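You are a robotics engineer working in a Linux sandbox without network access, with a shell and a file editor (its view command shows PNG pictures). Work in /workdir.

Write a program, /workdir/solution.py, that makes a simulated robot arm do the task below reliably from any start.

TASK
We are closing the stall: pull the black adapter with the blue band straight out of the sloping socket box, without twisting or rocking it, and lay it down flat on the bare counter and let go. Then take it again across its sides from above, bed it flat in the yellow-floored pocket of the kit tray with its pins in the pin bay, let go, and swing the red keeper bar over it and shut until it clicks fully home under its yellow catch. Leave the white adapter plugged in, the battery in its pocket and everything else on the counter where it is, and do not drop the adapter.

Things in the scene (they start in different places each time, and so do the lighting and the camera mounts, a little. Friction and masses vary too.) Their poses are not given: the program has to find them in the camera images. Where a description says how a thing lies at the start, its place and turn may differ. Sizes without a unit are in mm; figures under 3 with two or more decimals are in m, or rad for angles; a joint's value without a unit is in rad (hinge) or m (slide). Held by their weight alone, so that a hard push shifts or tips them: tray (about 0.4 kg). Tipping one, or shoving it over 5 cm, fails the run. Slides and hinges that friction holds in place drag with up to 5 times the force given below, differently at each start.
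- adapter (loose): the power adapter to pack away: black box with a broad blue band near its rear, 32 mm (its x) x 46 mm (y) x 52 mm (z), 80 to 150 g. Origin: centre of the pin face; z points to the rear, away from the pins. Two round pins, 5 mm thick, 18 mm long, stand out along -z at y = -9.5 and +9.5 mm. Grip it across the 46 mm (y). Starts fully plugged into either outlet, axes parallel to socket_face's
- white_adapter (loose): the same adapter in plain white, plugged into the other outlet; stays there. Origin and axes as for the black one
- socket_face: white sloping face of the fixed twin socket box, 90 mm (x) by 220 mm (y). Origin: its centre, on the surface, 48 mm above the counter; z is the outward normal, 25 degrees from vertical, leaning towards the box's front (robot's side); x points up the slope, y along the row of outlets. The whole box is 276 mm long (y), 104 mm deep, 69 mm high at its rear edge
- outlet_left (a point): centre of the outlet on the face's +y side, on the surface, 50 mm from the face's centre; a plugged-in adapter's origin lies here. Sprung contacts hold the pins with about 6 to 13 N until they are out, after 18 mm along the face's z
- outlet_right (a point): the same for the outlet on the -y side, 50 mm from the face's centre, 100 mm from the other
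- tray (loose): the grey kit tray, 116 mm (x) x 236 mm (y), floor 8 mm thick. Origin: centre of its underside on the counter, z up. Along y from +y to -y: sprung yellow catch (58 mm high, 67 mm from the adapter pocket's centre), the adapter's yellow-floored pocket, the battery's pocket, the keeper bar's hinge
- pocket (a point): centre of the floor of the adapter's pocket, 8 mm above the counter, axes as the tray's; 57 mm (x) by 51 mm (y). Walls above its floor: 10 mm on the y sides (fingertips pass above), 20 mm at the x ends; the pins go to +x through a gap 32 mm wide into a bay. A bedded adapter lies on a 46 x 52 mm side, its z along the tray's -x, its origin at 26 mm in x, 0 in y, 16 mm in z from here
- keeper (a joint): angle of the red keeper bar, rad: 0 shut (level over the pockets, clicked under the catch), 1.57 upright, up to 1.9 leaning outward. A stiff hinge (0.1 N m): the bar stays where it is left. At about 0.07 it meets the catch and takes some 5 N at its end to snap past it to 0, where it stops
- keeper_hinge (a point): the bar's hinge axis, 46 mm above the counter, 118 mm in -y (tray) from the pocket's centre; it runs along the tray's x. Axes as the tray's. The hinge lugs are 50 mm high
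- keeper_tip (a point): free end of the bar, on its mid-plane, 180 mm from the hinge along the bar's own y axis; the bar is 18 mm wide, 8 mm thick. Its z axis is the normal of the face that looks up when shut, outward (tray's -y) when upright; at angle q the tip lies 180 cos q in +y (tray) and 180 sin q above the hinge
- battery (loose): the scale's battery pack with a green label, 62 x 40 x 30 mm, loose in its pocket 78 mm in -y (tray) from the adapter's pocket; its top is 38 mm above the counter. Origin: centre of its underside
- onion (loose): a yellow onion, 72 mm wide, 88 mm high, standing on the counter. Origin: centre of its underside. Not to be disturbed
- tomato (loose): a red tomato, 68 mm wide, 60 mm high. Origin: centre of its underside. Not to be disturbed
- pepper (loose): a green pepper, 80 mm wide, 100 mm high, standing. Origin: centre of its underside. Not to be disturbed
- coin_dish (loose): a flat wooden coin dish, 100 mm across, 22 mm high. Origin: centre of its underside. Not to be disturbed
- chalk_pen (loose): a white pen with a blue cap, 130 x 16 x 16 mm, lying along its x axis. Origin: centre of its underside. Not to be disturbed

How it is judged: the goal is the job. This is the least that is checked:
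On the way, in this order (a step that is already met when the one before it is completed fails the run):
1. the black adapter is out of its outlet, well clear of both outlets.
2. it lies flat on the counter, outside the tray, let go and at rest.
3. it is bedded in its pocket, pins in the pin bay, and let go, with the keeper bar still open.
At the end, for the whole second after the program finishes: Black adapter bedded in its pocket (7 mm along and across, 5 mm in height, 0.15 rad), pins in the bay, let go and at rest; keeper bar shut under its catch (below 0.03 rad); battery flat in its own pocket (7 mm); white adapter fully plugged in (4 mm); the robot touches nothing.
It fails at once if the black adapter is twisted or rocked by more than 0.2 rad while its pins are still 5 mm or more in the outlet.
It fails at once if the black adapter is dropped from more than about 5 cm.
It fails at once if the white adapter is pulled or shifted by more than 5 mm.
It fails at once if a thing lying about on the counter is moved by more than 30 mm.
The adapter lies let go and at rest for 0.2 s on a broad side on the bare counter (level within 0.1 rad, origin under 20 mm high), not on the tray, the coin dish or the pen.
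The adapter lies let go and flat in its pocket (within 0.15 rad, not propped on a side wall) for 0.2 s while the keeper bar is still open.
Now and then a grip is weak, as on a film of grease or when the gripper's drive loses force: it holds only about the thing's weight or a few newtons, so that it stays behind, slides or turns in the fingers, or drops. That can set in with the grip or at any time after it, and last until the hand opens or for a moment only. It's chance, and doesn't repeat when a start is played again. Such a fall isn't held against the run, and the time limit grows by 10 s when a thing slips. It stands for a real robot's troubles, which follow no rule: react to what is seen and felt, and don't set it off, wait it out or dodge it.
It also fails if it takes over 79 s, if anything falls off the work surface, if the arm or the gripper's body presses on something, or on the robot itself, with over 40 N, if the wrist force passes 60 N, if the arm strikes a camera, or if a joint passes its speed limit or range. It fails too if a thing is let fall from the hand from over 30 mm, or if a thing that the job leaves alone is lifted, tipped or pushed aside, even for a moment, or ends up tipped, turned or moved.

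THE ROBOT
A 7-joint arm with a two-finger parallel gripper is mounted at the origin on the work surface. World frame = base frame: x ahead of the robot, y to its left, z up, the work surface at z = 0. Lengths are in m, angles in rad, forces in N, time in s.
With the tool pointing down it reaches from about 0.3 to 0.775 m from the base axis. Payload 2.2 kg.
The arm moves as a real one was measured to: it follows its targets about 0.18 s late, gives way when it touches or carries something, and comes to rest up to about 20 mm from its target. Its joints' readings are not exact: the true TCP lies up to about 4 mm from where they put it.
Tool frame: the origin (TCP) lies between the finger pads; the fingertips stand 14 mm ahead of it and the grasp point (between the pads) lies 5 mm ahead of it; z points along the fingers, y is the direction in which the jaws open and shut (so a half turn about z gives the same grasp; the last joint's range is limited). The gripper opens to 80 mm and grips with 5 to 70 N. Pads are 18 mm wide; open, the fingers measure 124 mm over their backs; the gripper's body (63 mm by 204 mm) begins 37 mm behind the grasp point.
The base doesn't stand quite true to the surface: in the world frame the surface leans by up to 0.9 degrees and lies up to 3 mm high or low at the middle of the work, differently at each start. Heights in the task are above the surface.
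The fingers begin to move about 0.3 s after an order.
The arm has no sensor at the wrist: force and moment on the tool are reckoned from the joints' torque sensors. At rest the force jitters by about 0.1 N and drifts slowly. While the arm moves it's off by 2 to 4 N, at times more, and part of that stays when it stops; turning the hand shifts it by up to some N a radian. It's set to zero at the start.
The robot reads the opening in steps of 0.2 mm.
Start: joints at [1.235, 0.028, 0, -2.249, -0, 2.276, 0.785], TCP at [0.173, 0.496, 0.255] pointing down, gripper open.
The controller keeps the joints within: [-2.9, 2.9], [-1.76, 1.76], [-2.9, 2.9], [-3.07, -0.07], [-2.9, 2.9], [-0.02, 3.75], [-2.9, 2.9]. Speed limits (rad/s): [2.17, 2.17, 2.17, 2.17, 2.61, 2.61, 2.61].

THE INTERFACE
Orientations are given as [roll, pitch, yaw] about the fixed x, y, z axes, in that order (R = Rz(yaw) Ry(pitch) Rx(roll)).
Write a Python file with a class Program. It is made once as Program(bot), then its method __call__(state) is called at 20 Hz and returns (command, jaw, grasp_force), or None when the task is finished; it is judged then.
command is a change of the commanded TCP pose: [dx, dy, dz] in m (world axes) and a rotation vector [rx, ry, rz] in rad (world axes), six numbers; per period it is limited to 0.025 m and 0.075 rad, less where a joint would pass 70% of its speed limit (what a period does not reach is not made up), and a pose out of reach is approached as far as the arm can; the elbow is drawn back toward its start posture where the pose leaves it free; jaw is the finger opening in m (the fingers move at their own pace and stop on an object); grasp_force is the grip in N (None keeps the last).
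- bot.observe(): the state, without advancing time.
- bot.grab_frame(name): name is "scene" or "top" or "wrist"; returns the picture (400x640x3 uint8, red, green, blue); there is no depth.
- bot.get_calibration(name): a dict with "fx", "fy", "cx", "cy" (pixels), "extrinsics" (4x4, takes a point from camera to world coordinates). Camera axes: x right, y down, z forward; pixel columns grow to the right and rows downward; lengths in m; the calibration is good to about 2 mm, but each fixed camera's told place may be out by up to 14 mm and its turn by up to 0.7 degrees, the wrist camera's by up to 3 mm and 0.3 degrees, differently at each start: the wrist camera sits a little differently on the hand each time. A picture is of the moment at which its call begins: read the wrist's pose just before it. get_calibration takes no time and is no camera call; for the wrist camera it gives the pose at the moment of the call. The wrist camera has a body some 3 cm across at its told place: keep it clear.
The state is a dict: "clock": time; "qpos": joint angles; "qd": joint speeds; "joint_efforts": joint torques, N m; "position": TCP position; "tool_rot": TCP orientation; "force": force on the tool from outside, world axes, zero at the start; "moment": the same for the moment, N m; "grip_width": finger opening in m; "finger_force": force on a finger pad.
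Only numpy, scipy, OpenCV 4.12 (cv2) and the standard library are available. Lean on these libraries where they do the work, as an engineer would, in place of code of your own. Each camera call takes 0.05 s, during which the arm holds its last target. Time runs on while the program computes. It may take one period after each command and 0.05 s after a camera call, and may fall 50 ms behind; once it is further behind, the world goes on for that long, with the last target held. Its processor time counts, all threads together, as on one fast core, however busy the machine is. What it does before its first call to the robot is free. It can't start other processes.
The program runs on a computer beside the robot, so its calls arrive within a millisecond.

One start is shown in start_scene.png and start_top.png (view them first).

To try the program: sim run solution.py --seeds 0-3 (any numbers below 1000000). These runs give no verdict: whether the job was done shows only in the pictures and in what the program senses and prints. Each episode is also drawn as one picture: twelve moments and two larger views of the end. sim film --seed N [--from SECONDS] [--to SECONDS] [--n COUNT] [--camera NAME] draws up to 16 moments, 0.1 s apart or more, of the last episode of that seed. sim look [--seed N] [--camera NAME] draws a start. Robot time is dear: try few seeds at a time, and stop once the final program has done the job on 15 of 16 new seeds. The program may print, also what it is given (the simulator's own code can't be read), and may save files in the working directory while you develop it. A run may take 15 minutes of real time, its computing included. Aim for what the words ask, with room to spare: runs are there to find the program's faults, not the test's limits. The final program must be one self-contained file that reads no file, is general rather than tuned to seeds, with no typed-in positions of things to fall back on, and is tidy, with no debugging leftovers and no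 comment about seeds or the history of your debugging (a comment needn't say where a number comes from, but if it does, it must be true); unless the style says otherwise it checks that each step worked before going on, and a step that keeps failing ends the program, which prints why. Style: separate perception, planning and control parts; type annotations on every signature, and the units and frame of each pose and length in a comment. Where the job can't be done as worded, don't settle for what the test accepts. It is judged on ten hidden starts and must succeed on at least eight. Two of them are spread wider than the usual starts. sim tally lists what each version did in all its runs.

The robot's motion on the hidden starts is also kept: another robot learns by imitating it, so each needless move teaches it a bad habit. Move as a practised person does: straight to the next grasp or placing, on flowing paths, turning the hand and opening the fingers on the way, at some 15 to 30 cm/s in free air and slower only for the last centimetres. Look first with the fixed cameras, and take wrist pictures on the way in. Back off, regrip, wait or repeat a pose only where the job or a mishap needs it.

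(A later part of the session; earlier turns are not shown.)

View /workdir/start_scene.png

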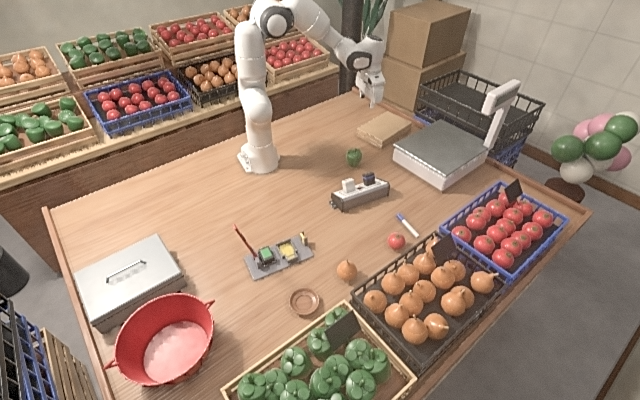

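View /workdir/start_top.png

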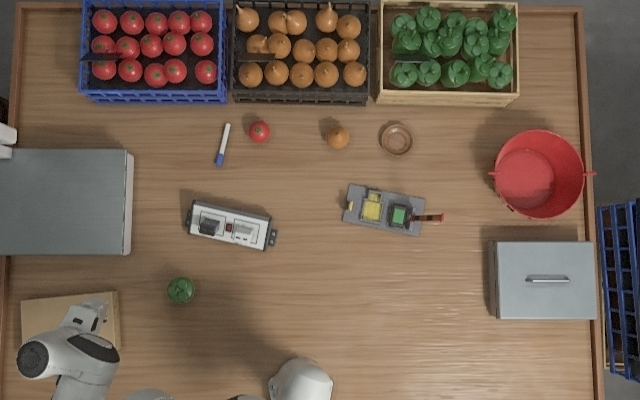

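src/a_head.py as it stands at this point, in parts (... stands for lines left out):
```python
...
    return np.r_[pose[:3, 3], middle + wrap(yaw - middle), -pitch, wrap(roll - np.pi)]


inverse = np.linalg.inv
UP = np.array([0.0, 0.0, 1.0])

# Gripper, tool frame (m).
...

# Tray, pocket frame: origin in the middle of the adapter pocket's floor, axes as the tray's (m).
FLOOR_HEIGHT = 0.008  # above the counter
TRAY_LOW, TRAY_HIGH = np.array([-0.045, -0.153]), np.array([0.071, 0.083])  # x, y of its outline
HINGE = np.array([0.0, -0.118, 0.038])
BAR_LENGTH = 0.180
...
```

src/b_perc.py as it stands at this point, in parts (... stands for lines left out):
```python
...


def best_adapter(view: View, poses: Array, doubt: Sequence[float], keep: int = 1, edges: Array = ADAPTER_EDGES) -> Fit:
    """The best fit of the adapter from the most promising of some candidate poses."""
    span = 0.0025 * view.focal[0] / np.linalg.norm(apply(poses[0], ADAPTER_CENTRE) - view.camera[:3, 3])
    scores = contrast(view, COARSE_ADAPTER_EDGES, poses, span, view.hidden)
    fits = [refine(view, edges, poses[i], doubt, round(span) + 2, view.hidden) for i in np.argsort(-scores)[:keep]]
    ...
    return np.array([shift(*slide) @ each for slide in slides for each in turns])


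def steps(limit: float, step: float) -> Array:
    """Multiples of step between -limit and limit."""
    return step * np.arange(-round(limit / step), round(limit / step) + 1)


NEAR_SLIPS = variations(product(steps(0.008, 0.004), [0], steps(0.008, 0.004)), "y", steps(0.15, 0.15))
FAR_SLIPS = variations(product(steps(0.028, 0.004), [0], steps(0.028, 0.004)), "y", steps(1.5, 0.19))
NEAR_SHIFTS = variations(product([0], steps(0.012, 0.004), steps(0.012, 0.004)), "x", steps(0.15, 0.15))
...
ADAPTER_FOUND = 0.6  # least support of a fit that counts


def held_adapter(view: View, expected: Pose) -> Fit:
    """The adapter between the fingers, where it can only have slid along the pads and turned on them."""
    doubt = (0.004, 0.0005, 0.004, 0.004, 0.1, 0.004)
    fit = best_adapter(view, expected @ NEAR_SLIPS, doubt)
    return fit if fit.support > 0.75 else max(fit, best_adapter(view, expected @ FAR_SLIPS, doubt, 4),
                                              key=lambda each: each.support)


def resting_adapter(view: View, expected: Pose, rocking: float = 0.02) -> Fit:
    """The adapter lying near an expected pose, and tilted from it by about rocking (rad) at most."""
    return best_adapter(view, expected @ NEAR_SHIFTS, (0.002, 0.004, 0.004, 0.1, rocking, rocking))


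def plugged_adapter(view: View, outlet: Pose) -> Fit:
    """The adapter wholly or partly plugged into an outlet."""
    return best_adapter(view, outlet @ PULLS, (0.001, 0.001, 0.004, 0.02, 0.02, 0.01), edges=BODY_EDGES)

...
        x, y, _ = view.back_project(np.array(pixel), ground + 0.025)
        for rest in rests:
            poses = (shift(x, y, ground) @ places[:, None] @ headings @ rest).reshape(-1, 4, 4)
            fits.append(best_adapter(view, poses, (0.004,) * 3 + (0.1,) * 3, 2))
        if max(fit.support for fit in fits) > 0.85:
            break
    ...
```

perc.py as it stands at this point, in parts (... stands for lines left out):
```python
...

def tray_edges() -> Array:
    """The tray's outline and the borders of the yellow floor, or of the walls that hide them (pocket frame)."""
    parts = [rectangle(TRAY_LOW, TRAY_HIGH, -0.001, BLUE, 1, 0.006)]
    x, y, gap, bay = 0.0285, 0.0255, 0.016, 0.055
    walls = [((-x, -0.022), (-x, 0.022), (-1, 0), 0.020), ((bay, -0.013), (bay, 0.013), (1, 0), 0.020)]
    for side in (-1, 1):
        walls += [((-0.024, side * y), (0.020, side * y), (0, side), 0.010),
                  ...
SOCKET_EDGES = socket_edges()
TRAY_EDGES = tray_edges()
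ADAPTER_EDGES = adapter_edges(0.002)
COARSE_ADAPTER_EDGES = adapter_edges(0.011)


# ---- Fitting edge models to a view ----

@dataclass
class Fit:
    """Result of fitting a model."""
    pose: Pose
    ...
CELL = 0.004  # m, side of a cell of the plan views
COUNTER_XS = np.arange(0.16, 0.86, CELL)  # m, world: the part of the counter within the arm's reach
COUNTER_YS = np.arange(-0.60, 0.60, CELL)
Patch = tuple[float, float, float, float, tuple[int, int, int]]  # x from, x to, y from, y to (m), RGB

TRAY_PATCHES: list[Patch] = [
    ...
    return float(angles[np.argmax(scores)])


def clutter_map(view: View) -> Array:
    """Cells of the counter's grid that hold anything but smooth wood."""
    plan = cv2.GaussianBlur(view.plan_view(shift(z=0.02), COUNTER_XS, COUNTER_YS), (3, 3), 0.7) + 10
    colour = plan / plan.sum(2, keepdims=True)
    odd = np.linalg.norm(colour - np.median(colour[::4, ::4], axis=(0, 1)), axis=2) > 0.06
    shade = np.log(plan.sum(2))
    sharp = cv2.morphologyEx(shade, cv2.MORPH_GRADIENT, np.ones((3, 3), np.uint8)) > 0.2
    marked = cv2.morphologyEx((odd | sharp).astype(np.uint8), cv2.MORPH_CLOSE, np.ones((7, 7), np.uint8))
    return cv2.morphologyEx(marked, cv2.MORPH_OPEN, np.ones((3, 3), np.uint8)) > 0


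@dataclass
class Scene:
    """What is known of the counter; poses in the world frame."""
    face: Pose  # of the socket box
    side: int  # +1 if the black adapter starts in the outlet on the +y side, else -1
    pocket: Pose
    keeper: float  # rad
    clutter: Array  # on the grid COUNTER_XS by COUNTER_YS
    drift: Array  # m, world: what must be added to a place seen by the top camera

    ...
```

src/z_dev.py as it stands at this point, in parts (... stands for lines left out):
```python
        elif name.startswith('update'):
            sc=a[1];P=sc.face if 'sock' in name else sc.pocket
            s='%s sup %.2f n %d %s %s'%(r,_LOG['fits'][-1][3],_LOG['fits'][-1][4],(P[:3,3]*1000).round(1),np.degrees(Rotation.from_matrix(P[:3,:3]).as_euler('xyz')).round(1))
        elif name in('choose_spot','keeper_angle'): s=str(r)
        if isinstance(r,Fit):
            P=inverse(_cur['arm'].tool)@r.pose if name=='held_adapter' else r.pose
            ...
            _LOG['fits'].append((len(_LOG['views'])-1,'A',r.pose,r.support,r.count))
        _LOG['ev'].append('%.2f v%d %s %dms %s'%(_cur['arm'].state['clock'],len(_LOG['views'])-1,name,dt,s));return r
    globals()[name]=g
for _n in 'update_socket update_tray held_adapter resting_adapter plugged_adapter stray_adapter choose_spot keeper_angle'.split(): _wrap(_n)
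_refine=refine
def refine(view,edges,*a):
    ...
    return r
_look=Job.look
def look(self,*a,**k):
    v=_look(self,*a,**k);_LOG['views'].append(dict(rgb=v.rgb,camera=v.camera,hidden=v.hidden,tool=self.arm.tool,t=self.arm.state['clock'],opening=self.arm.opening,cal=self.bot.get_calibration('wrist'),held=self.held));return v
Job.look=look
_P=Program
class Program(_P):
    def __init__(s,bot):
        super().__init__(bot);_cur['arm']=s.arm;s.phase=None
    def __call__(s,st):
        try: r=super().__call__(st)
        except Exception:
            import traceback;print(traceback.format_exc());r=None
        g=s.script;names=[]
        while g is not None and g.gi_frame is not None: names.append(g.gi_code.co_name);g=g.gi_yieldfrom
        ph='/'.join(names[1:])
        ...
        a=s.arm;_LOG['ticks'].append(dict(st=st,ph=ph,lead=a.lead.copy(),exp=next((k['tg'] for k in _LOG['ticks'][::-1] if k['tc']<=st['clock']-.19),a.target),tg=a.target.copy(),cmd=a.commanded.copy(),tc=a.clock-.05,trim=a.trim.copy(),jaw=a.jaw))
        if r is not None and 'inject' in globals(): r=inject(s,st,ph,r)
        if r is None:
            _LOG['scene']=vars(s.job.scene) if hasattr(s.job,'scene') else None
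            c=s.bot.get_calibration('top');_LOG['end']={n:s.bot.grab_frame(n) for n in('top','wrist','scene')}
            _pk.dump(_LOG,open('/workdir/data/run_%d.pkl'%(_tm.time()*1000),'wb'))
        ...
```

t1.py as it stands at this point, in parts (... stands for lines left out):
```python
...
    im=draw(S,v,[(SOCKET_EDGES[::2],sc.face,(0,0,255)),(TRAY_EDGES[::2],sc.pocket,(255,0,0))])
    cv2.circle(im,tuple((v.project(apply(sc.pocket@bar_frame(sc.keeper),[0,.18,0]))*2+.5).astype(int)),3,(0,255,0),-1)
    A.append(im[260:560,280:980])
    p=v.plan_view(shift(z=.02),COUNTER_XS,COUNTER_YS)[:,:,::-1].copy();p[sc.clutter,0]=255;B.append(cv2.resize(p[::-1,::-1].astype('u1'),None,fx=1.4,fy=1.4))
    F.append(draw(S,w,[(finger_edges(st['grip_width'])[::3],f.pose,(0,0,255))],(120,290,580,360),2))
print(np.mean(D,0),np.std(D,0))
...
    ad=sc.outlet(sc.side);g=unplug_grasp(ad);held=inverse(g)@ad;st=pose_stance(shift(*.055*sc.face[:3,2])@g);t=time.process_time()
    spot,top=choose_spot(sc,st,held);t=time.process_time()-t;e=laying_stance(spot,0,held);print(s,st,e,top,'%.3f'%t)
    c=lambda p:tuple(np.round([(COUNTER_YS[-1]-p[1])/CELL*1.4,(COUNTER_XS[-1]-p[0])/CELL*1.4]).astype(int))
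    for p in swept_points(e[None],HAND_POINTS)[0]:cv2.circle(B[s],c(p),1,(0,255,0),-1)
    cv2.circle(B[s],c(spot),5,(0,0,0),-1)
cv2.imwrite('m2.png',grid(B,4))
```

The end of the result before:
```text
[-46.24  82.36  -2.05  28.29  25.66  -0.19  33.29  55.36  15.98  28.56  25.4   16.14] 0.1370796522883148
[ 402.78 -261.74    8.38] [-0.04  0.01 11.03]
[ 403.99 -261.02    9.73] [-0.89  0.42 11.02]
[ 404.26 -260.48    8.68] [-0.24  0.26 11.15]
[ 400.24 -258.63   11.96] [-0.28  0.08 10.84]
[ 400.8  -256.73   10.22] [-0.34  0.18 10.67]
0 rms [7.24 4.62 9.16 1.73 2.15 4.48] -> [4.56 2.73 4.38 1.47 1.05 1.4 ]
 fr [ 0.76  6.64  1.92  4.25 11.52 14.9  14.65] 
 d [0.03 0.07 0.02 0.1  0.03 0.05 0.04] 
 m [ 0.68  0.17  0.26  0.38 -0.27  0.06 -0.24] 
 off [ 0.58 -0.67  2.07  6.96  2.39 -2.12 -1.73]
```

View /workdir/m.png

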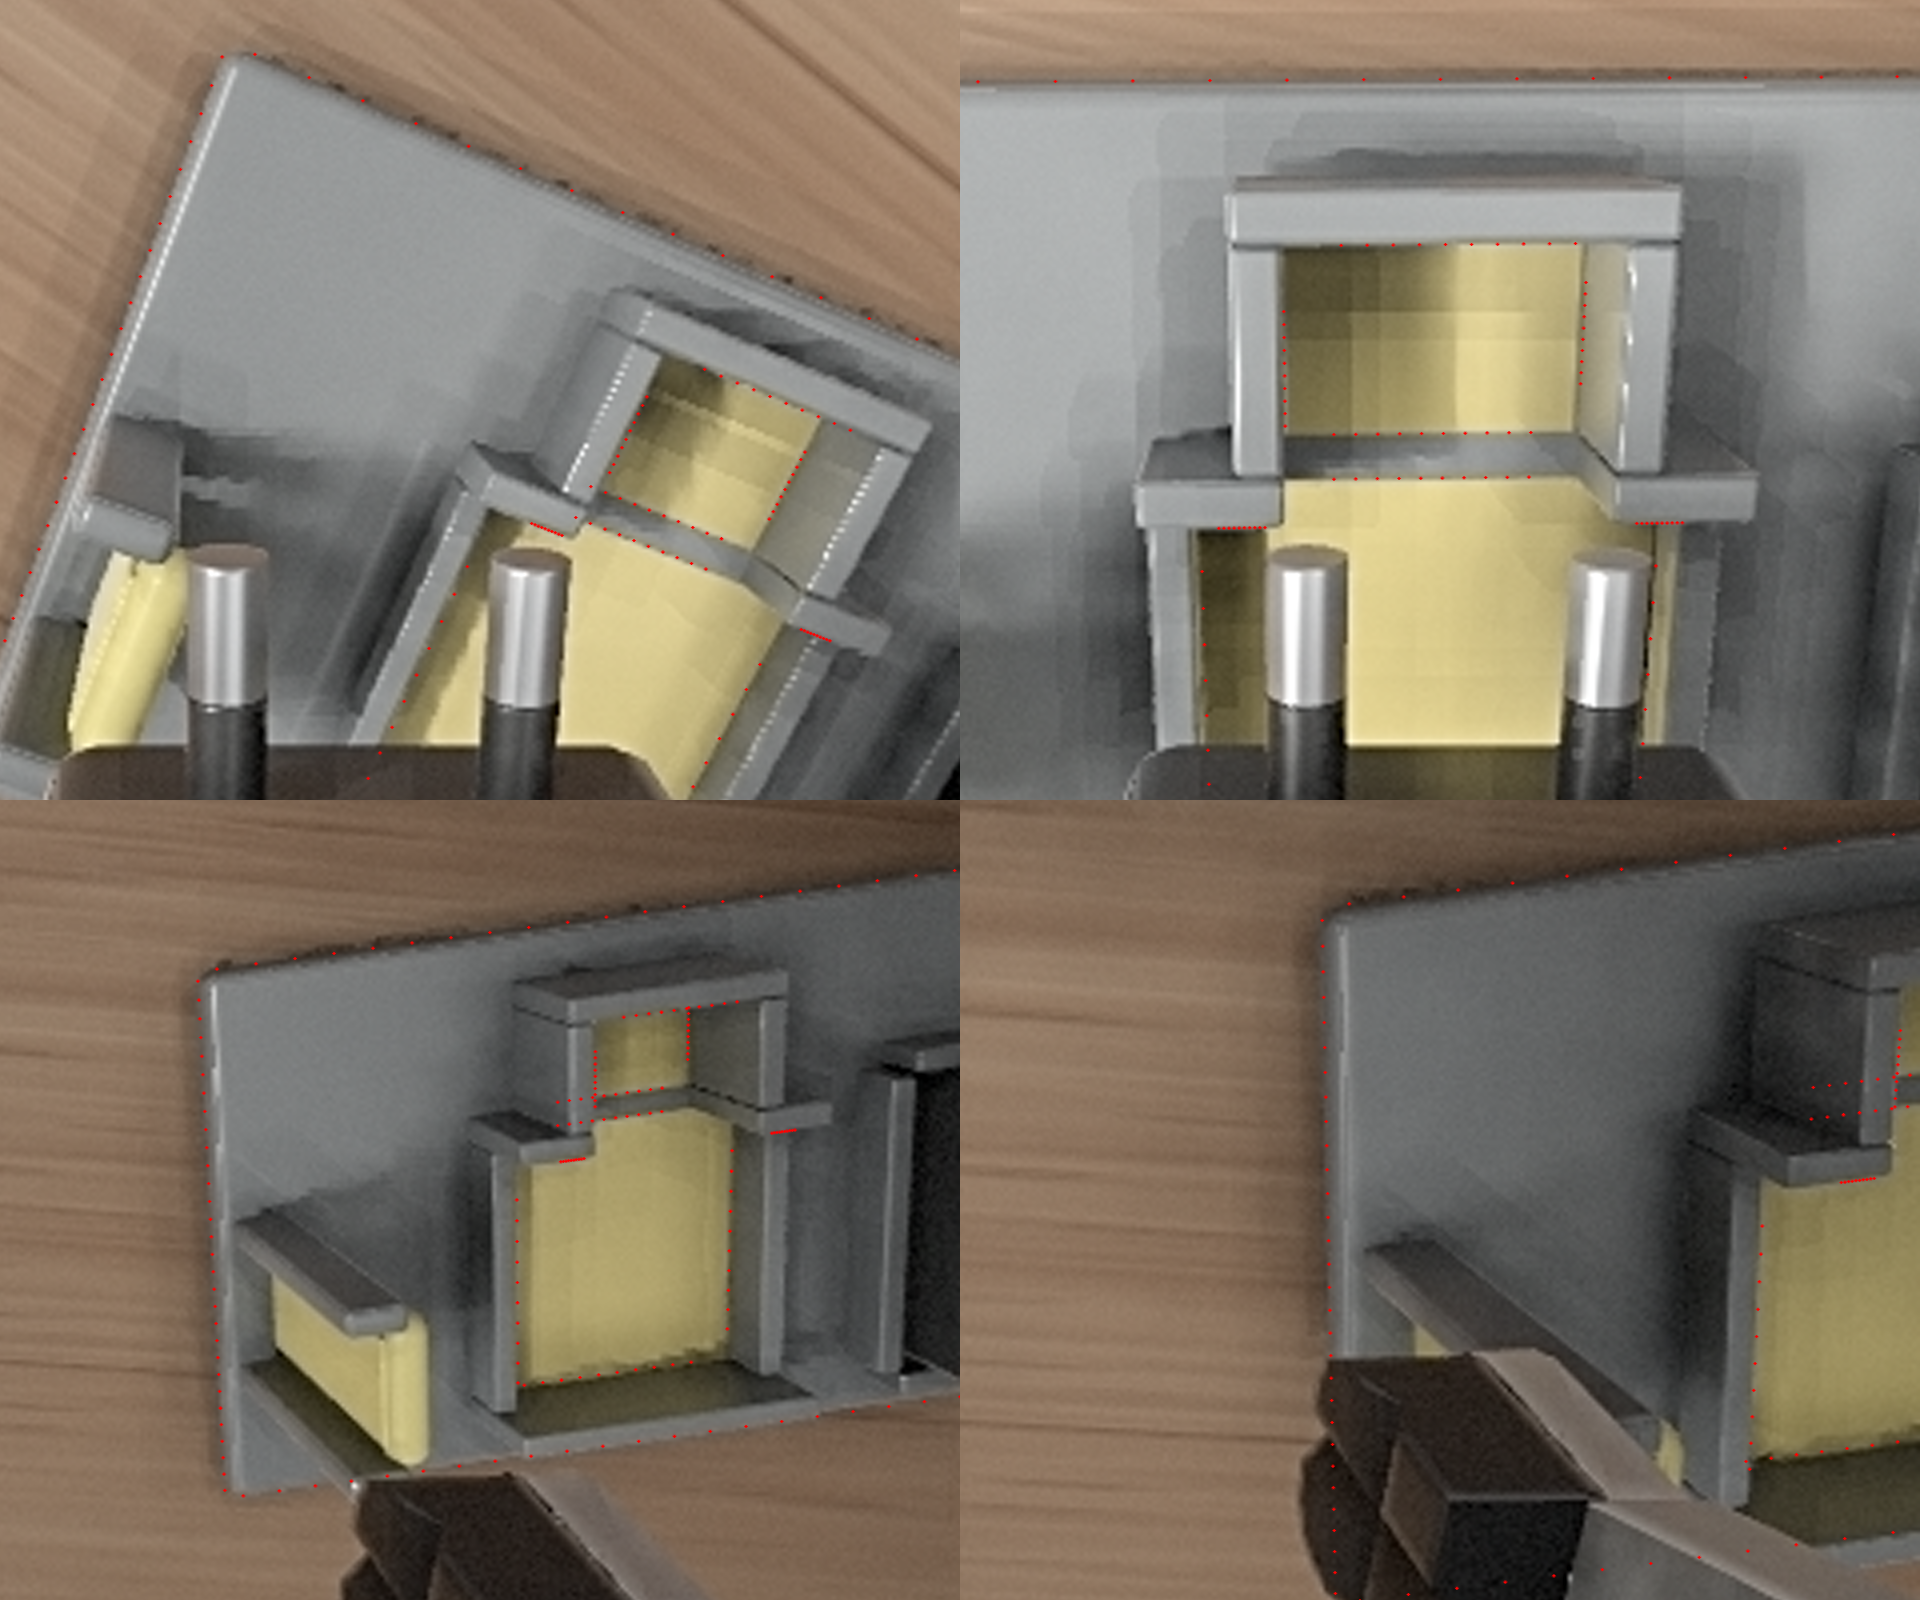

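```bash
cd /workdir; cat > t6.py <<'E'
import pickle,sys,numpy as np,solution as S
from scipy.ndimage import gaussian_filter1d as G
np.set_printoptions(precision=3,suppress=True,linewidth=200)
# joint-space view: joint error = pinv(J) * cartesian error
K=pickle.load(open(f'data/r0.pkl','rb'))['ticks'];t=np.array([k['st']['clock'] for k in K]);tc=np.array([k['tc'] for k in K])
W,log=pickle.load(open('data/sid.pkl','rb'));R0=S.turn('xyz',log[0]['tool_rot'])
K2=[dict(st=l,cmd=S.shift(*w[:3])@S.turn('z',w[3]-1.235)@R0,tc=l['clock'],ph='') for w,l in zip(W[1:],log)]
for K in (K,K2):
  t=np.array([k['st']['clock'] for k in K]);tc=np.array([k['tc'] for k in K])
  Q=np.array([k['st']['qpos'] for k in K]);QD=np.array([k['st']['qd'] for k in K]);QDD=np.gradient(QD,t,axis=0)
  for d in (.04,.09,.14,.19):
    E=[];ok=[]
    for i,k in enumerate(K):
        st=k['st'];T=S.shift(*st['position'])@S.turn('xyz',st['tool_rot']);J=S.jacobian(st['qpos'],st['position'])
        E.append(np.linalg.pinv(J)@S.difference(K[max(0,np.searchsorted(tc,t[i]-d,'right')-1)]['cmd'],T));ok.append(i>10 and 'touch' not in k['ph'] and 'unplug/move' not in k['ph'] and abs(Q[i,4])<.4)
    E=np.array(E);ok=np.array(ok)
    for j in (1,3,5):
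        m=ok&(np.abs(QD[:,j])>.02);X=np.c_[np.sign(QD[:,j]),QD[:,[1,3,5]],QDD[:,[1,3]],np.ones(len(Q))][m];c=np.linalg.lstsq(X,E[m,j],rcond=None)[0];print(d,j+1,c,'res mrad %.1f'%(np.std(E[m,j]-X@c)*1000))
E
python3 t6.py
```

```text
0.04 2 [ 0.031  0.153  0.065  0.009  0.028 -0.006 -0.002] res mrad 11.8
0.04 4 [ 0.022  0.048  0.164 -0.02   0.009  0.014  0.002] res mrad 7.9
0.04 6 [ 0.026 -0.009 -0.038  0.117  0.017 -0.015 -0.004] res mrad 11.4
0.09 2 [ 0.024  0.146  0.042  0.006  0.018 -0.003 -0.001] res mrad 6.6
0.09 4 [ 0.02   0.043  0.136 -0.011  0.006  0.008  0.004] res mrad 5.5
0.09 6 [ 0.023  0.01  -0.049  0.08   0.01  -0.007 -0.006] res mrad 7.9
0.14 2 [ 0.018  0.128  0.023  0.001  0.009 -0.002 -0.   ] res mrad 8.4
0.14 4 [ 0.019  0.038  0.102 -0.005  0.004  0.003  0.005] res mrad 4.3
0.14 6 [ 0.022  0.029 -0.067  0.031  0.005 -0.001 -0.007] res mrad 6.8
0.19 2 [ 0.017  0.088  0.016  0.     0.002 -0.001 -0.   ] res mrad 9.5
0.19 4 [ 0.018  0.035  0.06  -0.001  0.001 -0.001  0.005] res mrad 4.3
0.19 6 [ 0.02   0.036 -0.069 -0.012  0.001  0.002 -0.008] res mrad 7.4
0.04 2 [ 0.028  0.187  0.003 -0.032  0.026  0.002 -0.005] res mrad 11.2
0.04 4 [ 0.026  0.054  0.158 -0.004  0.008  0.015  0.004] res mrad 11.5
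0.04 6 [ 0.029  0.075 -0.079  0.059  0.018 -0.018 -0.014] res mrad 7.1
0.09 2 [ 0.022  0.169  0.006 -0.031  0.018  0.001 -0.005] res mrad 7.0
0.09 4 [0.022 0.048 0.137 0.001 0.007 0.008 0.005] res mrad 8.3
0.09 6 [ 0.025  0.079 -0.086  0.027  0.013 -0.01  -0.014] res mrad 3.4
0.14 2 [ 0.018  0.141  0.01  -0.029  0.011  0.    -0.005] res mrad 6.4
0.14 4 [ 0.02   0.05   0.101 -0.     0.005  0.002  0.006] res mrad 6.9
0.14 6 [ 0.022  0.067 -0.073  0.005  0.007 -0.003 -0.013] res mrad 3.4
0.19 2 [ 0.015  0.105  0.008 -0.031  0.005 -0.001 -0.004] res mrad 7.4
0.19 4 [ 0.019  0.064  0.042 -0.015  0.003 -0.003  0.006] res mrad 6.7
0.19 6 [ 0.021  0.035 -0.04  -0.005  0.003  0.002 -0.013] res mrad 4.3
```

```bash
cd /workdir; python3 - <<'E'
p=open('src/a_head.py').read()
p=p.replace("np.array([-0.045, -0.153]), np.array([0.071, 0.083])","np.array([-0.046, -0.1536]), np.array([0.070, 0.0824])")
p=p.replace('''inverse = np.linalg.inv
''','''def steps(limit: float, step: float) -> Array:
    """Multiples of step between -limit and limit."""
    return step * np.arange(-round(limit / step), round(limit / step) + 1)


inverse = np.linalg.inv
''')
open('src/a_head.py','w').write(p)

p=open('src/b_perc.py').read()
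p=p.replace('''def steps(limit: float, step: float) -> Array:
    """Multiples of step between -limit and limit."""
    return step * np.arange(-round(limit / step), round(limit / step) + 1)


''','')
p=p.replace('''    parts = [rectangle(TRAY_LOW, TRAY_HIGH, -0.001, BLUE, 1, 0.006)]
    x, y, gap, bay = 0.0285, 0.0255, 0.016, 0.055
''','''    x, y, gap, sill, bay = 0.0285, 0.0255, 0.016, 0.0334, 0.0554
    parts = [rectangle(TRAY_LOW, TRAY_HIGH, -0.002, BLUE, 1, 0.005),
             edge((x, -0.012, 0), (x, 0.012, 0), UP, (1, 0, 0), YELLOW, 1, 0.002),
             edge((sill, -0.012, 0), (sill, 0.012, 0), UP, (-1, 0, 0), YELLOW, 1, 0.002)]
''')
p=p.replace("COARSE_ADAPTER_EDGES =","TOP_EDGES = ADAPTER_EDGES[ADAPTER_EDGES[\"point\"][:, 0] >= 0]  # those above the pocket's walls\nCOARSE_ADAPTER_EDGES =")
a=p.index('def clutter_map');b=p.index('@dataclass\nclass Scene')
p=p[:a]+'''def clutter_map(view: View) -> Array:
    """Height (m) to allow for on the counter's grid: tall where the colour is not the wood's, low where
    there are only sharp edges (the wooden dish, hard shadows)."""
    plan = cv2.GaussianBlur(view.plan_view(shift(z=0.03), COUNTER_XS, COUNTER_YS), (3, 3), 0.7) + 10
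    colour = plan / plan.sum(2, keepdims=True)
    odd = np.linalg.norm(colour - np.median(colour[::4, ::4], axis=(0, 1)), axis=2) > 0.055
    shade = np.log(plan.sum(2))
    sharp = cv2.morphologyEx(shade, cv2.MORPH_GRADIENT, np.ones((3, 3), np.uint8)) > 0.2
    sharp |= np.abs(cv2.Sobel(shade, -1, 1, 0, scale=0.25)) > 0.07  # along the grain, wood hardly changes
    tall = cv2.morphologyEx(odd.astype(np.uint8), cv2.MORPH_OPEN, np.ones((5, 5), np.uint8))
    low = cv2.morphologyEx((odd | sharp).astype(np.uint8), cv2.MORPH_CLOSE, np.ones((11, 11), np.uint8))
    low = cv2.morphologyEx(low, cv2.MORPH_OPEN, np.ones((3, 3), np.uint8))
    return np.maximum(cv2.dilate(tall, None) * TALL_CLUTTER, low * LOW_CLUTTER)


'''+p[b:]
p=p.replace("Patch = tuple[","LOW_CLUTTER, TALL_CLUTTER = 0.025, 0.105  # m\nPatch = tuple[").replace("clutter: Array  # on the grid","clutter: Array  # m, heights on the grid")
a=p.index('def held_adapter');b=p.index('def plugged_adapter')
p=p[:a]+'''def held_adapter(view: View, expected: Pose) -> Fit:
    """The adapter between the fingers, where it can only have slid along the pads and turned on them."""
    doubt = (0.003, 0.0005, 0.003, 0.004, 0.05, 0.004)
    fit = best_adapter(view, expected @ NEAR_SLIPS, doubt, 2)
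    if fit.support > ADAPTER_FOUND + 0.05:
        return fit
    return max(fit, best_adapter(view, expected @ FAR_SLIPS, doubt, 4), key=lambda each: each.support)


def resting_adapter(view: View, expected: Pose, edges: Array = ADAPTER_EDGES) -> Fit:
    """The adapter lying near an expected pose."""
    return best_adapter(view, expected @ NEAR_SHIFTS, (0.003, 0.004, 0.004, 0.1, 0.04, 0.04), 2, edges)


'''+p[b:]
p=p.replace("(0.004,) * 3 + (0.1,) * 3, 2))","(0.01,) * 3 + (0.15,) * 3, 2))")
p=p.replace('''    """The best fit of the adapter from the most promising of some candidate poses."""
''','''    """The best fit of the adapter from the most promising few (keep) of some candidate poses."""
''')
open('src/b_perc.py','w').write(p)

p=open('src/c_plan.py').read()
a=p.index('# Points (m, tool frame)');b=p.index('def ground_height')
p=p[:a]+'''# Points (m, tool frame) on the body, the camera and the wrist, and on the open fingers.
BODY_POINTS = np.array(
    [*product((-0.032, 0.032), np.linspace(-BODY_HALF_WIDTH, BODY_HALF_WIDTH, 9), (BODY_FRONT, BODY_BACK)),
     *product((0.0,), (-BODY_HALF_WIDTH, -0.06, 0.06, BODY_HALF_WIDTH), (BODY_FRONT,)),
     (0.09, -0.008, -0.075), (0.07, -0.008, -0.06), *product((-0.06, 0.06), (-0.06, 0.06), (-0.16, -0.24))])
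HAND_POINTS = np.vstack([BODY_POINTS, [(0.0, y, TIP_DEPTH) for y in (-0.05, -0.037, 0.037, 0.05)]])


'''+p[b:]
a=p.index('class Obstacles');b=p.index('def raised')
p=p[:a]+'''class Obstacles:
    """Level distances to everything that stands on the counter, by height."""

    def __init__(self, scene: Scene) -> None:
        box = scene.face @ inverse(FACE)
        self.ground = float(box[2, 3])  # m, world z
        solids = [  # world corners (m) and height above the counter (m); later ones are drawn over earlier ones
            (apply(scene.pocket, cuboid((*TRAY_LOW - 0.02, 0), (*TRAY_HIGH + 0.02, 0))), 0.0),
            (apply(box, cuboid((-0.07, -0.155, 0), (0.08, 0.155, 0))), 0.0),
            (apply(scene.pocket, cuboid((*TRAY_LOW, 0), (*TRAY_HIGH, 0))), FLOOR_HEIGHT),
            (apply(scene.pocket, cuboid((-0.035, -0.128, 0), (0.035, -0.058, 0))), 0.050),
            (apply(scene.pocket, CATCH_CORNERS), 0.058),
            (apply(box, cuboid((-0.046, -0.138, 0), (0.058, 0.138, 0))), 0.050),
            (apply(box, cuboid((0.0, -0.118, 0), (0.058, 0.118, 0))), 0.070),
            (apply(scene.outlet(-scene.side), ADAPTER_CORNERS), TALL_CLUTTER),
            (apply(scene.pocket, bar_corners(scene.keeper)), 0.230)]
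        heights = scene.clutter.copy()
        for corners, height in solids:
            cells = np.round((corners[:, 1::-1] - (COUNTER_YS[0], COUNTER_XS[0])) / CELL).astype(np.int32)
            cv2.fillConvexPoly(heights, cv2.convexHull(cells), height)
        self.levels = np.unique(heights)[1:]
        distances = [CELL * cv2.distanceTransform((heights < level).astype(np.uint8), cv2.DIST_L2, 3)
                     for level in self.levels]
        self.distances = np.stack(distances + [np.ones_like(distances[0])])

    def clearance(self, points: Array) -> Array:
        """Least level distance (m) of each set of world points (m) from things that come within 6 mm below them."""
        layer = np.searchsorted(self.levels + 0.006, points[..., 2] - self.ground)
        row = np.clip(((points[..., 0] - COUNTER_XS[0]) / CELL + 0.5).astype(int), 0, len(COUNTER_XS) - 1)
        column = np.clip(((points[..., 1] - COUNTER_YS[0]) / CELL + 0.5).astype(int), 0, len(COUNTER_YS) - 1)
        return self.distances[layer, row, column].min(-1)

    def hand_clearance(self, stances: Array, points: Array = HAND_POINTS) -> Array:
        """Least clearance (m) of tool-frame points (m) over the first axis of an array of stances."""
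        flat = stances.reshape(-1, 6)
        turns = Rotation.from_euler("ZYX", flat[:, 3:] * (1, -1, 1) + (0, 0, np.pi)).as_matrix()
        places = points @ turns.transpose(0, 2, 1) + flat[:, None, :3]
        return self.clearance(places).reshape(stances.shape[:-1]).min(0)


'''+p[b:]
a=p.index('def top_grasp');b=p.index('def laying_stance')
p=p[:a]+'''def top_grasp(adapter: Pose, flipped: bool = False, tilt: float = 0.0) -> Stance:
    """Stance across the sides of a lying adapter, high enough for the fingertips to pass over the pocket's walls.

    The camera is on the side of the pins unless flipped; tilt is in rad.
    """
    heading = np.arctan2(-adapter[1, 2], -adapter[0, 2]) + np.pi * flipped
    frame = shift(*apply(adapter, ADAPTER_CENTRE)) @ turn("z", heading)
    return pose_stance(grasp_pose(frame, (0.0, 0.0, 0.008), tilt))


def wrist_allows(stance: Stance) -> bool:
    """Whether joints 6 and 7 stay in range at a stance near the counter."""
    aside = stance[3] - np.arctan2(stance[1], stance[0])
    return bool(abs(aside - np.pi / 4) < 2.7 - abs(stance[4]) and stance[4] * np.cos(aside) < 0.15)


def choose_top_grasp(scene: Scene, adapter: Pose) -> tuple[bool, float]:
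    """The plainest way (flipped, tilt in rad) to take a lying adapter that leaves the hand room."""
    obstacles = Obstacles(scene)
    options = []
    for rank, (tilt, flipped) in enumerate(product((0.0, 0.45, -0.45), (False, True))):
        stance = top_grasp(adapter, flipped, tilt)
        room = obstacles.hand_clearance(np.array([stance, raised(stance, 0.03)]))
        if wrist_allows(stance) and room > 0:
            options.append((min(room, 0.012) - 0.001 * rank, flipped, tilt))
    if not options:
        raise JobError("the adapter lies where the hand has no room to take it")
    return max(options)[1:]


def way_across(scene: Scene, start: Stance, goal: Stance) -> list[Stance]:
    """Stances from start to goal: straight if that is clear, else over whatever is in the way."""
    obstacles = Obstacles(scene)
    for height in obstacles.ground + np.array([0.0, 0.14, 0.27]):
        over = [raised(each, max(0.0, height - each[2])) for each in (start, goal)]
        if obstacles.hand_clearance(np.linspace(*over, 16)[1:]) > 0.02:
            break
    return [*over, goal]


'''+p[b:]
a=p.index('def swept_points');b=p.index('def choose_spot');p=p[:a]+p[b:]
p=p.replace("(0.0, 0.8, 1.55)","(0.0, 1.55)")
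p=p.replace("obstacles.clearance(swept_points(np.array([ends, upright]), HAND_POINTS)).min(0))","obstacles.hand_clearance(np.array([ends, upright])))")
p=p.replace("obstacles.clearance(swept_points(arch(start, raised(ends, 0.025), top)[1:], points)).min(0)","obstacles.hand_clearance(arch(start, raised(ends, 0.025), top)[1:], points)")
p=p.replace("HAND_POINTS[HAND_POINTS[:, 2] == BODY_FRONT]","BODY_POINTS")
a=p.index('def toppling_stances')
p=p[:a]+'''def toppling_way(scene: Scene, adapter: Pose) -> Array:
    """Stances of a rising push with the shut fingertips that tips a standing adapter onto a broad side."""
    obstacles = Obstacles(scene)
    centre = apply(adapter, ADAPTER_CENTRE)
    top = apply(adapter, ADAPTER_CORNERS)[:, 2].max()
    options = []
    for sign, half_turns in product((-1, 1), (0, 1)):
        ahead = sign * adapter[:3, 0] * (1, 1, 0)
        yaw = np.arctan2(ahead[1], ahead[0]) + np.pi * half_turns
        way = np.array([pose_stance(stance_pose(np.r_[(centre + along * ahead)[:2], top + TIP_DEPTH + rise, yaw, 0, 0]))
                        for along, rise in ((-0.038, -0.013), (-0.024, -0.013), (0.014, 0.002))])
        landing = np.r_[(centre + 0.045 * ahead)[:2], obstacles.ground]
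        room = min(obstacles.hand_clearance(way, BODY_POINTS), obstacles.clearance(landing[None]) - 0.02, 0.08)
        if wrist_allows(way[0]) and room > 0:
            options.append((room - 0.005 * abs(way[0, 3] - np.pi / 4), way))
    if not options:
        raise JobError("the adapter stands where there is no room to tip it over")
    return max(options, key=lambda option: option[0])[1]


'''
open('src/c_plan.py','w').write(p)

p=open('src/d_ctrl.py').read()
p=p.replace("np.hanning(10)[1:-1] / np.hanning(10).sum()","np.hanning(13)[1:-1] / np.hanning(13).sum()").replace("0.28, 0.16, 0.07, 0.025","0.26, 0.16, 0.07, 0.025")
p=p.replace("np.array([0.01, 0.08, 0.03, 0.10, 0.02, 0.06, 0.05])  # s, on top of that","np.array([0.03, 0.07, 0.03, 0.09, 0.02, 0.05, 0.04])  # s, on top of that\n    JOINT_INERTIA = np.array([0.005, 0.004, 0.003, 0.003, 0.0, 0.0, 0.0])  # rad behind per rad/s^2")
p=p.replace("self.velocity = np.zeros(6)  # of the target: m/s and rad/s, world axes","self.velocity = self.acceleration = np.zeros(6)  # of the target, world axes: m and rad per s and s^2\n        self.free_forces: deque[Array] = deque(maxlen=20)  # N, felt in the last second of free motion")
p=p.replace('''        self.velocity = difference(stance_pose(self.target), stance_pose(before)) / PERIOD
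''','''        velocity = difference(stance_pose(self.target), stance_pose(before)) / PERIOD
        self.velocity, self.acceleration = velocity, (velocity - self.velocity) / PERIOD
''').replace("(self.JOINT_LAGS * (to_joints @ self.velocity) + self.slack)","(self.slack + self.JOINT_LAGS * (to_joints @ self.velocity)\n                                + self.JOINT_INERTIA * (to_joints @ self.acceleration))")
p=p.replace('''        touched = yield from self.follow([goal], speed, pressed)
        self.trimming = False
        touched = touched or (yield from self.follow([raised(goal, -beyond)], speed, pressed))
        touched = touched or (yield from self.until(pressed, 0.3))
''','''        touched = ((yield from self.follow([goal, raised(goal, -beyond)], speed, pressed))
                   or (yield from self.until(pressed, 0.5)))
''')
p=p.replace('''        self.trail.extend([self.lead] * len(self.SMOOTHING))
''','''        self.trail.extend([self.lead] * len(self.SMOOTHING))
        self.velocity = np.zeros(6)

    def bumped(self) -> bool:
        """Whether the hand has run into something while it should be moving freely."""
        if not self.trimming:
            self.free_forces.clear()
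        self.free_forces.append(self.force)
        return bool(np.linalg.norm(self.force - self.free_forces[0]) > BUMP_FORCE)
''').replace("GRIP_FORCE = 50.0  # N","GRIP_FORCE = 50.0  # N\nBUMP_FORCE = 20.0  # N")
p=p.replace('''        self.halt()
        return touched''','''        self.halt()
        self.trimming = False
        return touched''')
p=p.replace("self.jaw, self.trimming = 0.0, False\n        before, widths = self.opening, deque([np.inf] * 3, 3)","self.jaw = 0.0\n        before, widths = self.opening, deque([np.inf] * 2, 2)").replace("        yield from self.until(stopped, 1.6)\n","        yield from self.until(stopped, 1.6)\n        self.trimming = False\n").replace('"""Shut the fingers until they stop."""','"""Shut the fingers until they stop; the hand is then held by what they grip."""')
open('src/d_ctrl.py','w').write(p)
E
cat > src/e_job.py <<'E'
# ======================================================================================
# The job
# ======================================================================================

class Mishap(Exception):
    """The adapter is not where it should be; the message says what was noticed."""


class Job:
    """The steps of the job. Each checks its result and returns the step to do next."""

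    TRIES = 4  # of any one step

    def __init__(self, bot: Any, arm: Arm) -> None:
        self.bot, self.arm = bot, arm
        calibration = bot.get_calibration("top")
        self.mount = inverse(arm.tool) @ bot.get_calibration("wrist")["extrinsics"]  # wrist camera in the tool frame
        view = self.look()
        view.hidden[:] = 0
        self.mount = calibrate_hand_camera(view, arm.tool, arm.opening)
        self.scene = survey(View(bot.grab_frame("top"), calibration, np.asarray(calibration["extrinsics"])))
        self.adapter = self.scene.outlet(self.scene.side)  # where it was last known to be
        self.held: Pose | None = None  # the adapter in the tool frame while it is gripped
        self.grasp = (False, 0.0)  # how to take it from above: flipped, tilt (rad)
        self.unplugged = False
        self.laid = False  # whether it has lain flat and free on the counter

    def run(self) -> Steps:
        """Do the whole job."""
        tries: Counter[str] = Counter()
        step = self.approach_socket
        while step is not None:
            tries[step.__name__] += 1
            if tries[step.__name__] > self.TRIES:
                raise JobError(f"the step '{step.__name__}' keeps failing")
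            try:
                step = yield from step()
            except Mishap as mishap:
                self.report(str(mishap))
                step = self.find_adapter

    # ---- Looking and feeling ----

    def report(self, news: str) -> None:
        """Say what has gone wrong, and when."""
        print(f"{self.arm.clock:.1f} s: {news}")

    def look(self) -> View:
        """A wrist picture, the fingers masked."""
        self.arm.sense(self.bot.observe())
        view = View(self.bot.grab_frame("wrist"), self.bot.get_calibration("wrist"), self.arm.tool @ self.mount)
        view.hidden = view.masked(finger_solids(self.arm.tool, self.arm.opening))
        return view

    def trouble(self) -> Mishap | None:
        """The watch kept in every period: is the adapter still between the fingers, and the way free?"""
        if self.held is not None:
            self.adapter = self.arm.tool @ self.held
            if abs(self.arm.opening - 2 * ADAPTER_HALF[1]) > 0.005:
                self.held = None
                return Mishap("the fingers have lost the adapter")
        return Mishap("the hand has run into something") if self.arm.bumped() else None

    def check_hold(self, view: View) -> None:
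        """Measure how the adapter sits between the fingers."""
        fit = held_adapter(view, self.arm.tool @ self.held)
        if fit.support > ADAPTER_FOUND:
            self.held = inverse(self.arm.tool) @ fit.pose
        self.adapter = self.arm.tool @ self.held

    def drawn_out(self) -> float:
        """How far (m) the adapter's pin face stands off the socket face."""
        return float(apply(inverse(self.scene.face), self.adapter[:3, 3])[2])

    def grip(self) -> Steps:
        """Close on the adapter as the hand gets there; the pads centre it and set it square."""
        if not (yield from self.arm.arrive(0.007)):
            raise Mishap("the hand did not get to the adapter")
        yield from self.arm.close()
        centre = inverse(self.arm.tool) @ self.adapter @ shift(*ADAPTER_CENTRE)
        square = Rotation.align_vectors([[0, np.sign(centre[1, 1]), 0]], [centre[:3, 1]])[0].as_rotvec()
        self.held = displaced(centre, np.r_[0, -centre[1, 3], 0, square]) @ shift(*-ADAPTER_CENTRE)

    def let_go(self, opening: float) -> Steps:
        """Open the fingers to opening (m)."""
        self.held = None
        yield from self.arm.release(opening)

    # ---- The steps ----

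    def approach_socket(self) -> Steps:
        """Come down over the plugged adapter, measuring the socket box on the way."""
        arm, scene = self.arm, self.scene
        yield from arm.move(way_in(self.adapter, 0.14), FAST)
        for height in (0.085, 0.05):
            yield from arm.move(way_in(self.adapter, height), BRISK)
            update_socket(self.look(), scene)
            self.adapter = scene.outlet(scene.side)
        return self.unplug if scene.socket_seen else self.approach_socket

    def unplug(self) -> Steps:
        """Grip the adapter and pull it straight out along its pins."""
        arm, scene = self.arm, self.scene
        yield from arm.move(way_in(self.adapter, 0.02), BRISK)
        yield from arm.move(way_in(self.adapter, 0.01), SLOW)
        view = self.look()
        update_socket(view, scene)
        fit = plugged_adapter(view, scene.outlet(scene.side))
        if fit.support < ADAPTER_FOUND:
            raise Mishap("the black adapter is not in its outlet")
        self.adapter = fit.pose
        self.adapter = scene.outlet(scene.side) @ shift(z=max(0.0, self.drawn_out()))
        yield from arm.move(way_in(self.adapter, 0.0), SLOW)
        yield from self.grip()
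        start, outward, depth = arm.tool[:3, 3], scene.face[:3, 2], self.drawn_out()
        end = arm.lead + np.r_[0.06 * outward, 0, 0, 0]
        for mark in (0.012, 0.030):
            def passed() -> bool:
                return (arm.tool[:3, 3] - start) @ outward > mark

            if not ((yield from arm.follow([end], 0.05, passed)) or (yield from arm.until(passed, 1.0))):
                raise JobError("the adapter is stuck in its outlet")
            self.check_hold(self.look())
            slip = (arm.tool[:3, 3] - start) @ outward - (self.drawn_out() - depth)
            if slip > 0.006 and self.drawn_out() < 0.010:
                self.report("the adapter slips through the fingers and stays plugged in")
                arm.halt()
                yield from self.let_go(OPEN)
                return self.unplug
        yield from arm.move(end, SLOW)
        if not (yield from arm.until(lambda: self.drawn_out() > PIN_LENGTH + 0.003, 1.0)):
            raise Mishap("the pins did not come clear")
        arm.trimming = self.unplugged = True
        return self.lay_down

    def lay_down(self) -> Steps:
        """Lay the held adapter flat on bare counter, let go, and swing the hand upright above it."""
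        arm, scene = self.arm, self.scene
        spot, top = choose_spot(scene, arm.lead, self.held)
        ground = ground_height(scene, np.r_[spot[:2], 0.0])
        yield from arm.follow(arch(arm.lead, raised(laying_stance(spot, ground, self.held), 0.035), top), FAST)
        self.check_hold(self.look())
        goal = laying_stance(spot, ground, self.held)
        yield from arm.move(raised(goal, 0.010), SLOW)
        if not (yield from arm.touch_down(goal, 4.0, 0.03)):
            raise JobError("the counter cannot be felt")
        yield from self.let_go(OPEN)
        ground = apply(self.adapter, ADAPTER_CORNERS)[:, 2].min()
        heading = np.arctan2(-self.adapter[1, 2], -self.adapter[0, 2])
        self.adapter = shift(*apply(self.adapter, ADAPTER_CENTRE)[:2], ground) @ turn("z", heading) @ LYING
        self.grasp = choose_top_grasp(scene, self.adapter)
        above = raised(top_grasp(self.adapter, *self.grasp), 0.04)
        if abs(above[3] - arm.lead[3]) > 0.3:
            yield from arm.move(raised(arm.lead, 0.07), BRISK)
            yield from arm.follow(way_across(scene, arm.lead, raised(above, 0.04)), FAST)
        else:
            yield from arm.follow([raised(arm.lead + 0.3 * (above - arm.lead), 0.012), above], BRISK)
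        return self.take

    def take(self) -> Steps:
        """Take the lying adapter across its sides from above."""
        arm, scene = self.arm, self.scene
        yield from arm.move(raised(top_grasp(self.adapter, *self.grasp), 0.02), SLOW)
        fit = resting_adapter(self.look(), self.adapter)
        if fit.support < ADAPTER_FOUND - 0.1:
            raise Mishap("the adapter is not lying where it was left")
        self.adapter = fit.pose
        self.laid |= lies_on_counter(scene, fit.pose)
        yield from arm.move(top_grasp(self.adapter, *self.grasp), SLOW)
        yield from self.grip()
        arm.trimming = True
        yield from arm.move(raised(arm.lead, 0.025), BRISK)
        return self.bed if self.laid and fit_for_bedding(self.held) else self.lay_down

    def bed(self) -> Steps:
        """Carry the adapter to its pocket, lower it in and let go."""
        arm, scene = self.arm, self.scene
        yield from arm.follow(way_to_pocket(scene, arm.lead, self.held), FAST)
        for height, speed in ((0.055, 0.1), (0.035, SLOW), (0.026, SLOW)):
            yield from arm.move(bedding_stance(scene, self.held, height), speed)
            if height < 0.03:
                yield from arm.arrive(0.012)
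            view = self.look()
            self.check_hold(view)
            update_tray(view, scene, self.adapter)
            if not fit_for_bedding(self.held):
                self.report("the adapter has shifted in the fingers")
                yield from arm.move(raised(arm.lead, 0.05), BRISK)
                return self.lay_down
        if not scene.tray_seen:
            return self.bed
        yield from arm.move(bedding_stance(scene, self.held, 0.024), SLOW)
        yield from arm.until(lambda: np.linalg.norm(arm.tool[:2, 3] - arm.lead[:2]) < 0.002, 1.5)
        yield from arm.move(bedding_stance(scene, self.held, 0.008), 0.04)
        goal = bedding_stance(scene, self.held, 0.0)
        yield from arm.touch_down(goal, 4.0, 0.010)
        if arm.tool[2, 3] > goal[2] + 0.005:
            self.report("the adapter stands on a wall of the pocket")
            arm.trimming = True
            yield from arm.move(raised(arm.lead, 0.03), SLOW)
            return self.bed
        yield from self.let_go(0.058)
        yield from arm.move(raised(arm.lead, 0.022), SLOW)
        yield from arm.move(tray_stance(scene, bar_overlap(scene.keeper, 0.15) + 0.010, 0.15), FAST)
        fit = resting_adapter(self.look(), scene.pocket @ LYING, TOP_EDGES)
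        if fit.support < ADAPTER_FOUND - 0.1 or not is_bedded(scene, fit.pose):
            raise Mishap("the adapter does not lie flat in its pocket")
        self.adapter = fit.pose
        return self.shut_keeper

    def shut_keeper(self) -> Steps:
        """Push the bar over with the shut fingertips and press it past its catch."""
        arm, scene = self.arm, self.scene
        arm.jaw = 0.0
        if scene.keeper > 1.0:
            yield from arm.follow(way_over_bar(scene), FAST)
        else:
            yield from arm.move(pushing_stance(scene, scene.keeper, 0.03), BRISK)
        yield from arm.move(pushing_stance(scene, scene.keeper), 0.1)
        yield from arm.follow([pushing_stance(scene, angle) for angle in np.arange(scene.keeper, 0.14, -0.1)], BRISK)
        home = pushing_stance(scene, 0.0)
        arm.trimming = False
        yield from arm.touch_down(home, 15.0, 0.03, 0.04)
        pressed = arm.tool[2, 3] - home[2]
        yield from arm.move(raised(home, 0.06), BRISK)
        yield from arm.arrive(0.015)
        arm.trimming = True
        scene.keeper = keeper_angle(self.look(), scene.pocket, np.arange(-0.02, 0.5, 0.01))
        if pressed < 0.005 and scene.keeper < 0.04:
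            return None
        self.report("the keeper bar is not home")
        return self.shut_keeper

    # ---- Steps after a mishap ----

    def find_adapter(self) -> Steps:
        """Back off, look for the adapter, and go on from however it lies."""
        arm, scene = self.arm, self.scene
        arm.halt()
        arm.trimming = False
        if self.held is not None:
            yield from arm.move(raised(arm.lead, 0.04), SLOW)
            arm.trimming = True
            return self.lay_down
        yield from self.let_go(OPEN)
        if not self.unplugged:
            yield from arm.move(way_in(scene.outlet(scene.side), 0.07), BRISK)
            yield from arm.arrive(0.01)
            fit = plugged_adapter(self.look(), scene.outlet(scene.side))
            if fit.support > ADAPTER_FOUND:
                self.adapter = fit.pose
                return self.unplug
            self.unplugged = True
        ground = ground_height(scene, self.adapter[:3, 3])
        yield from arm.move(raised(arm.lead, 0.04), BRISK)
        for height in (0.17, 0.28, 0.40):
            yield from arm.follow(way_across(scene, arm.lead, lookout(scene, arm.lead, self.adapter, height)), FAST)
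            yield from arm.arrive(0.02)
            fit = stray_adapter(self.look(), ground)
            if fit.support > ADAPTER_FOUND:
                break
        else:
            raise JobError("the adapter is nowhere to be seen")
        self.adapter = fit.pose
        if self.laid and is_bedded(scene, fit.pose):
            return self.shut_keeper
        if abs(fit.pose[2, 0]) < np.cos(0.7):
            return self.topple
        self.grasp = choose_top_grasp(scene, self.adapter)
        yield from arm.follow(way_across(scene, arm.lead, raised(top_grasp(self.adapter, *self.grasp), 0.07)), FAST)
        yield from arm.move(raised(arm.lead, -0.03), BRISK)
        return self.take

    def topple(self) -> Steps:
        """Tip an adapter that has come to rest on its rear or a narrow side over onto a broad side."""
        arm = self.arm
        way = toppling_way(self.scene, self.adapter)
        arm.jaw = 0.0
        yield from arm.follow(way_across(self.scene, arm.lead, raised(way[0], 0.06)), FAST)
        yield from arm.move(way[0], SLOW)
        yield from arm.arrive(0.004)
        yield from arm.follow(way[1:], 0.05)
        yield from arm.arrive(0.005)
        return self.find_adapter


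class Program:
    """Runs the job, one control period per call."""

    def __init__(self, bot: Any) -> None:
        self.bot = bot
        self.arm = Arm(bot.observe())
        self.script = self.run()

    def __call__(self, state: dict[str, Any]) -> tuple[Array, float, float] | None:
        self.arm.sense(state)
        try:
            self.step()
            if self.bot.observe()["clock"] > self.arm.clock - PERIOD / 2:  # a picture took a period: make it up
                self.step()
        except StopIteration:
            print("Done: the adapter is packed and the keeper bar is shut.")
            return None
        except JobError as error:
            print(f"Stopped: {error}.")
            return None
        return self.arm.command(self.bot.observe()["clock"])

    def run(self) -> Steps:
        """Survey the counter, then do the job, interrupting it when there is trouble."""
        job = Job(self.bot, self.arm)
        routine = job.run()
        mishap = None
        while (routine.throw(mishap) if mishap else next(routine, True)) is None:
            yield
            mishap = job.trouble()

    def step(self) -> None:
        """Advance the job and the motion by one period."""
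        next(self.script)
        self.arm.advance()
E
python3 - <<'E'
p=open('src/c_plan.py').read()
p=p.replace('''def fit_for_bedding(''','''def way_to_pocket(scene: Scene, start: Stance, held: Pose) -> Iterable[Stance]:
    """Stances that bring the held adapter over its pocket, above the catch: in one arch if that is clear."""
    end = bedding_stance(scene, held, 0.075)
    way = arch(start, end, end[2] + 0.015)
    clear = Obstacles(scene).hand_clearance(way[1:-2], np.vstack([BODY_POINTS, apply(held, ADAPTER_CORNERS)])) > 0.008
    return way if clear else arch(start, end, end[2] + (0.06 if apply(inverse(scene.pocket), start[:3])[1] > 0.03 else 0.2))


def lookout(scene: Scene, start: Stance, adapter: Pose, height: float) -> Stance:
    """Upright stance from which to look for the adapter where it was lost: height (m) above the counter,
    or above the keeper bar if that is near."""
    stance = np.r_[apply(adapter, ADAPTER_CENTRE)[:2], ground_height(scene, adapter[:3, 3]) + height, start[3], 0, 0]
    return stance if Obstacles(scene).hand_clearance(stance[None]) > 0.02 else raised(stance, max(0.0, 0.26 - height))


def lies_on_counter(scene: Scene, adapter: Pose) -> bool:
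    """Whether the adapter lies flat on the bare counter."""
    centre = apply(adapter, ADAPTER_CENTRE)
    local = apply(inverse(scene.pocket), centre)[:2]
    return bool(abs(adapter[2, 0]) > np.cos(0.1) and centre[2] - ground_height(scene, centre) < ADAPTER_HALF[0] + 0.008
                and ((local < TRAY_LOW - 0.015) | (local > TRAY_HIGH + 0.015)).any())


def fit_for_bedding(''')
open('src/c_plan.py','w').write(p)
p=open('src/z_dev.py').read()
p=p.replace("g=s.script;names=[]","g=s.script.gi_frame.f_locals.get('routine') if s.script.gi_frame else None;names=[]").replace("_cur['arm']=s.arm;","_cur['arm']=s.arm;")
p=p.replace("vars(s.job.scene) if hasattr(s.job,'scene') else None","vars(_cur['job'].scene)").replace("    v=_look(self,*a,**k);","    _cur['job']=self;v=_look(self,*a,**k);").replace("held=self.held","held=getattr(self,'held',None)").replace("choose_spot keeper_angle'.split","choose_spot keeper_angle choose_top_grasp'.split").replace("('choose_spot','keeper_angle')","('choose_spot','keeper_angle','choose_top_grasp')")
open('src/z_dev.py','w').write(p)
p=open('t1.py').read()
p=p.replace("p[sc.clutter,0]=255","p[sc.clutter>0,0]=255;p[sc.clutter>.05,2]=0").replace("swept_points(e[None],HAND_POINTS)[0]","apply(stance_pose(e),HAND_POINTS)")
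open('t1.py','w').write(p)
E
sh build.sh; OMP_NUM_THREADS=1 python3 t1.py | tail -16; cp m2.png m4.png; sh run.sh 3;  python3 ev.py 3 8 40 3
```

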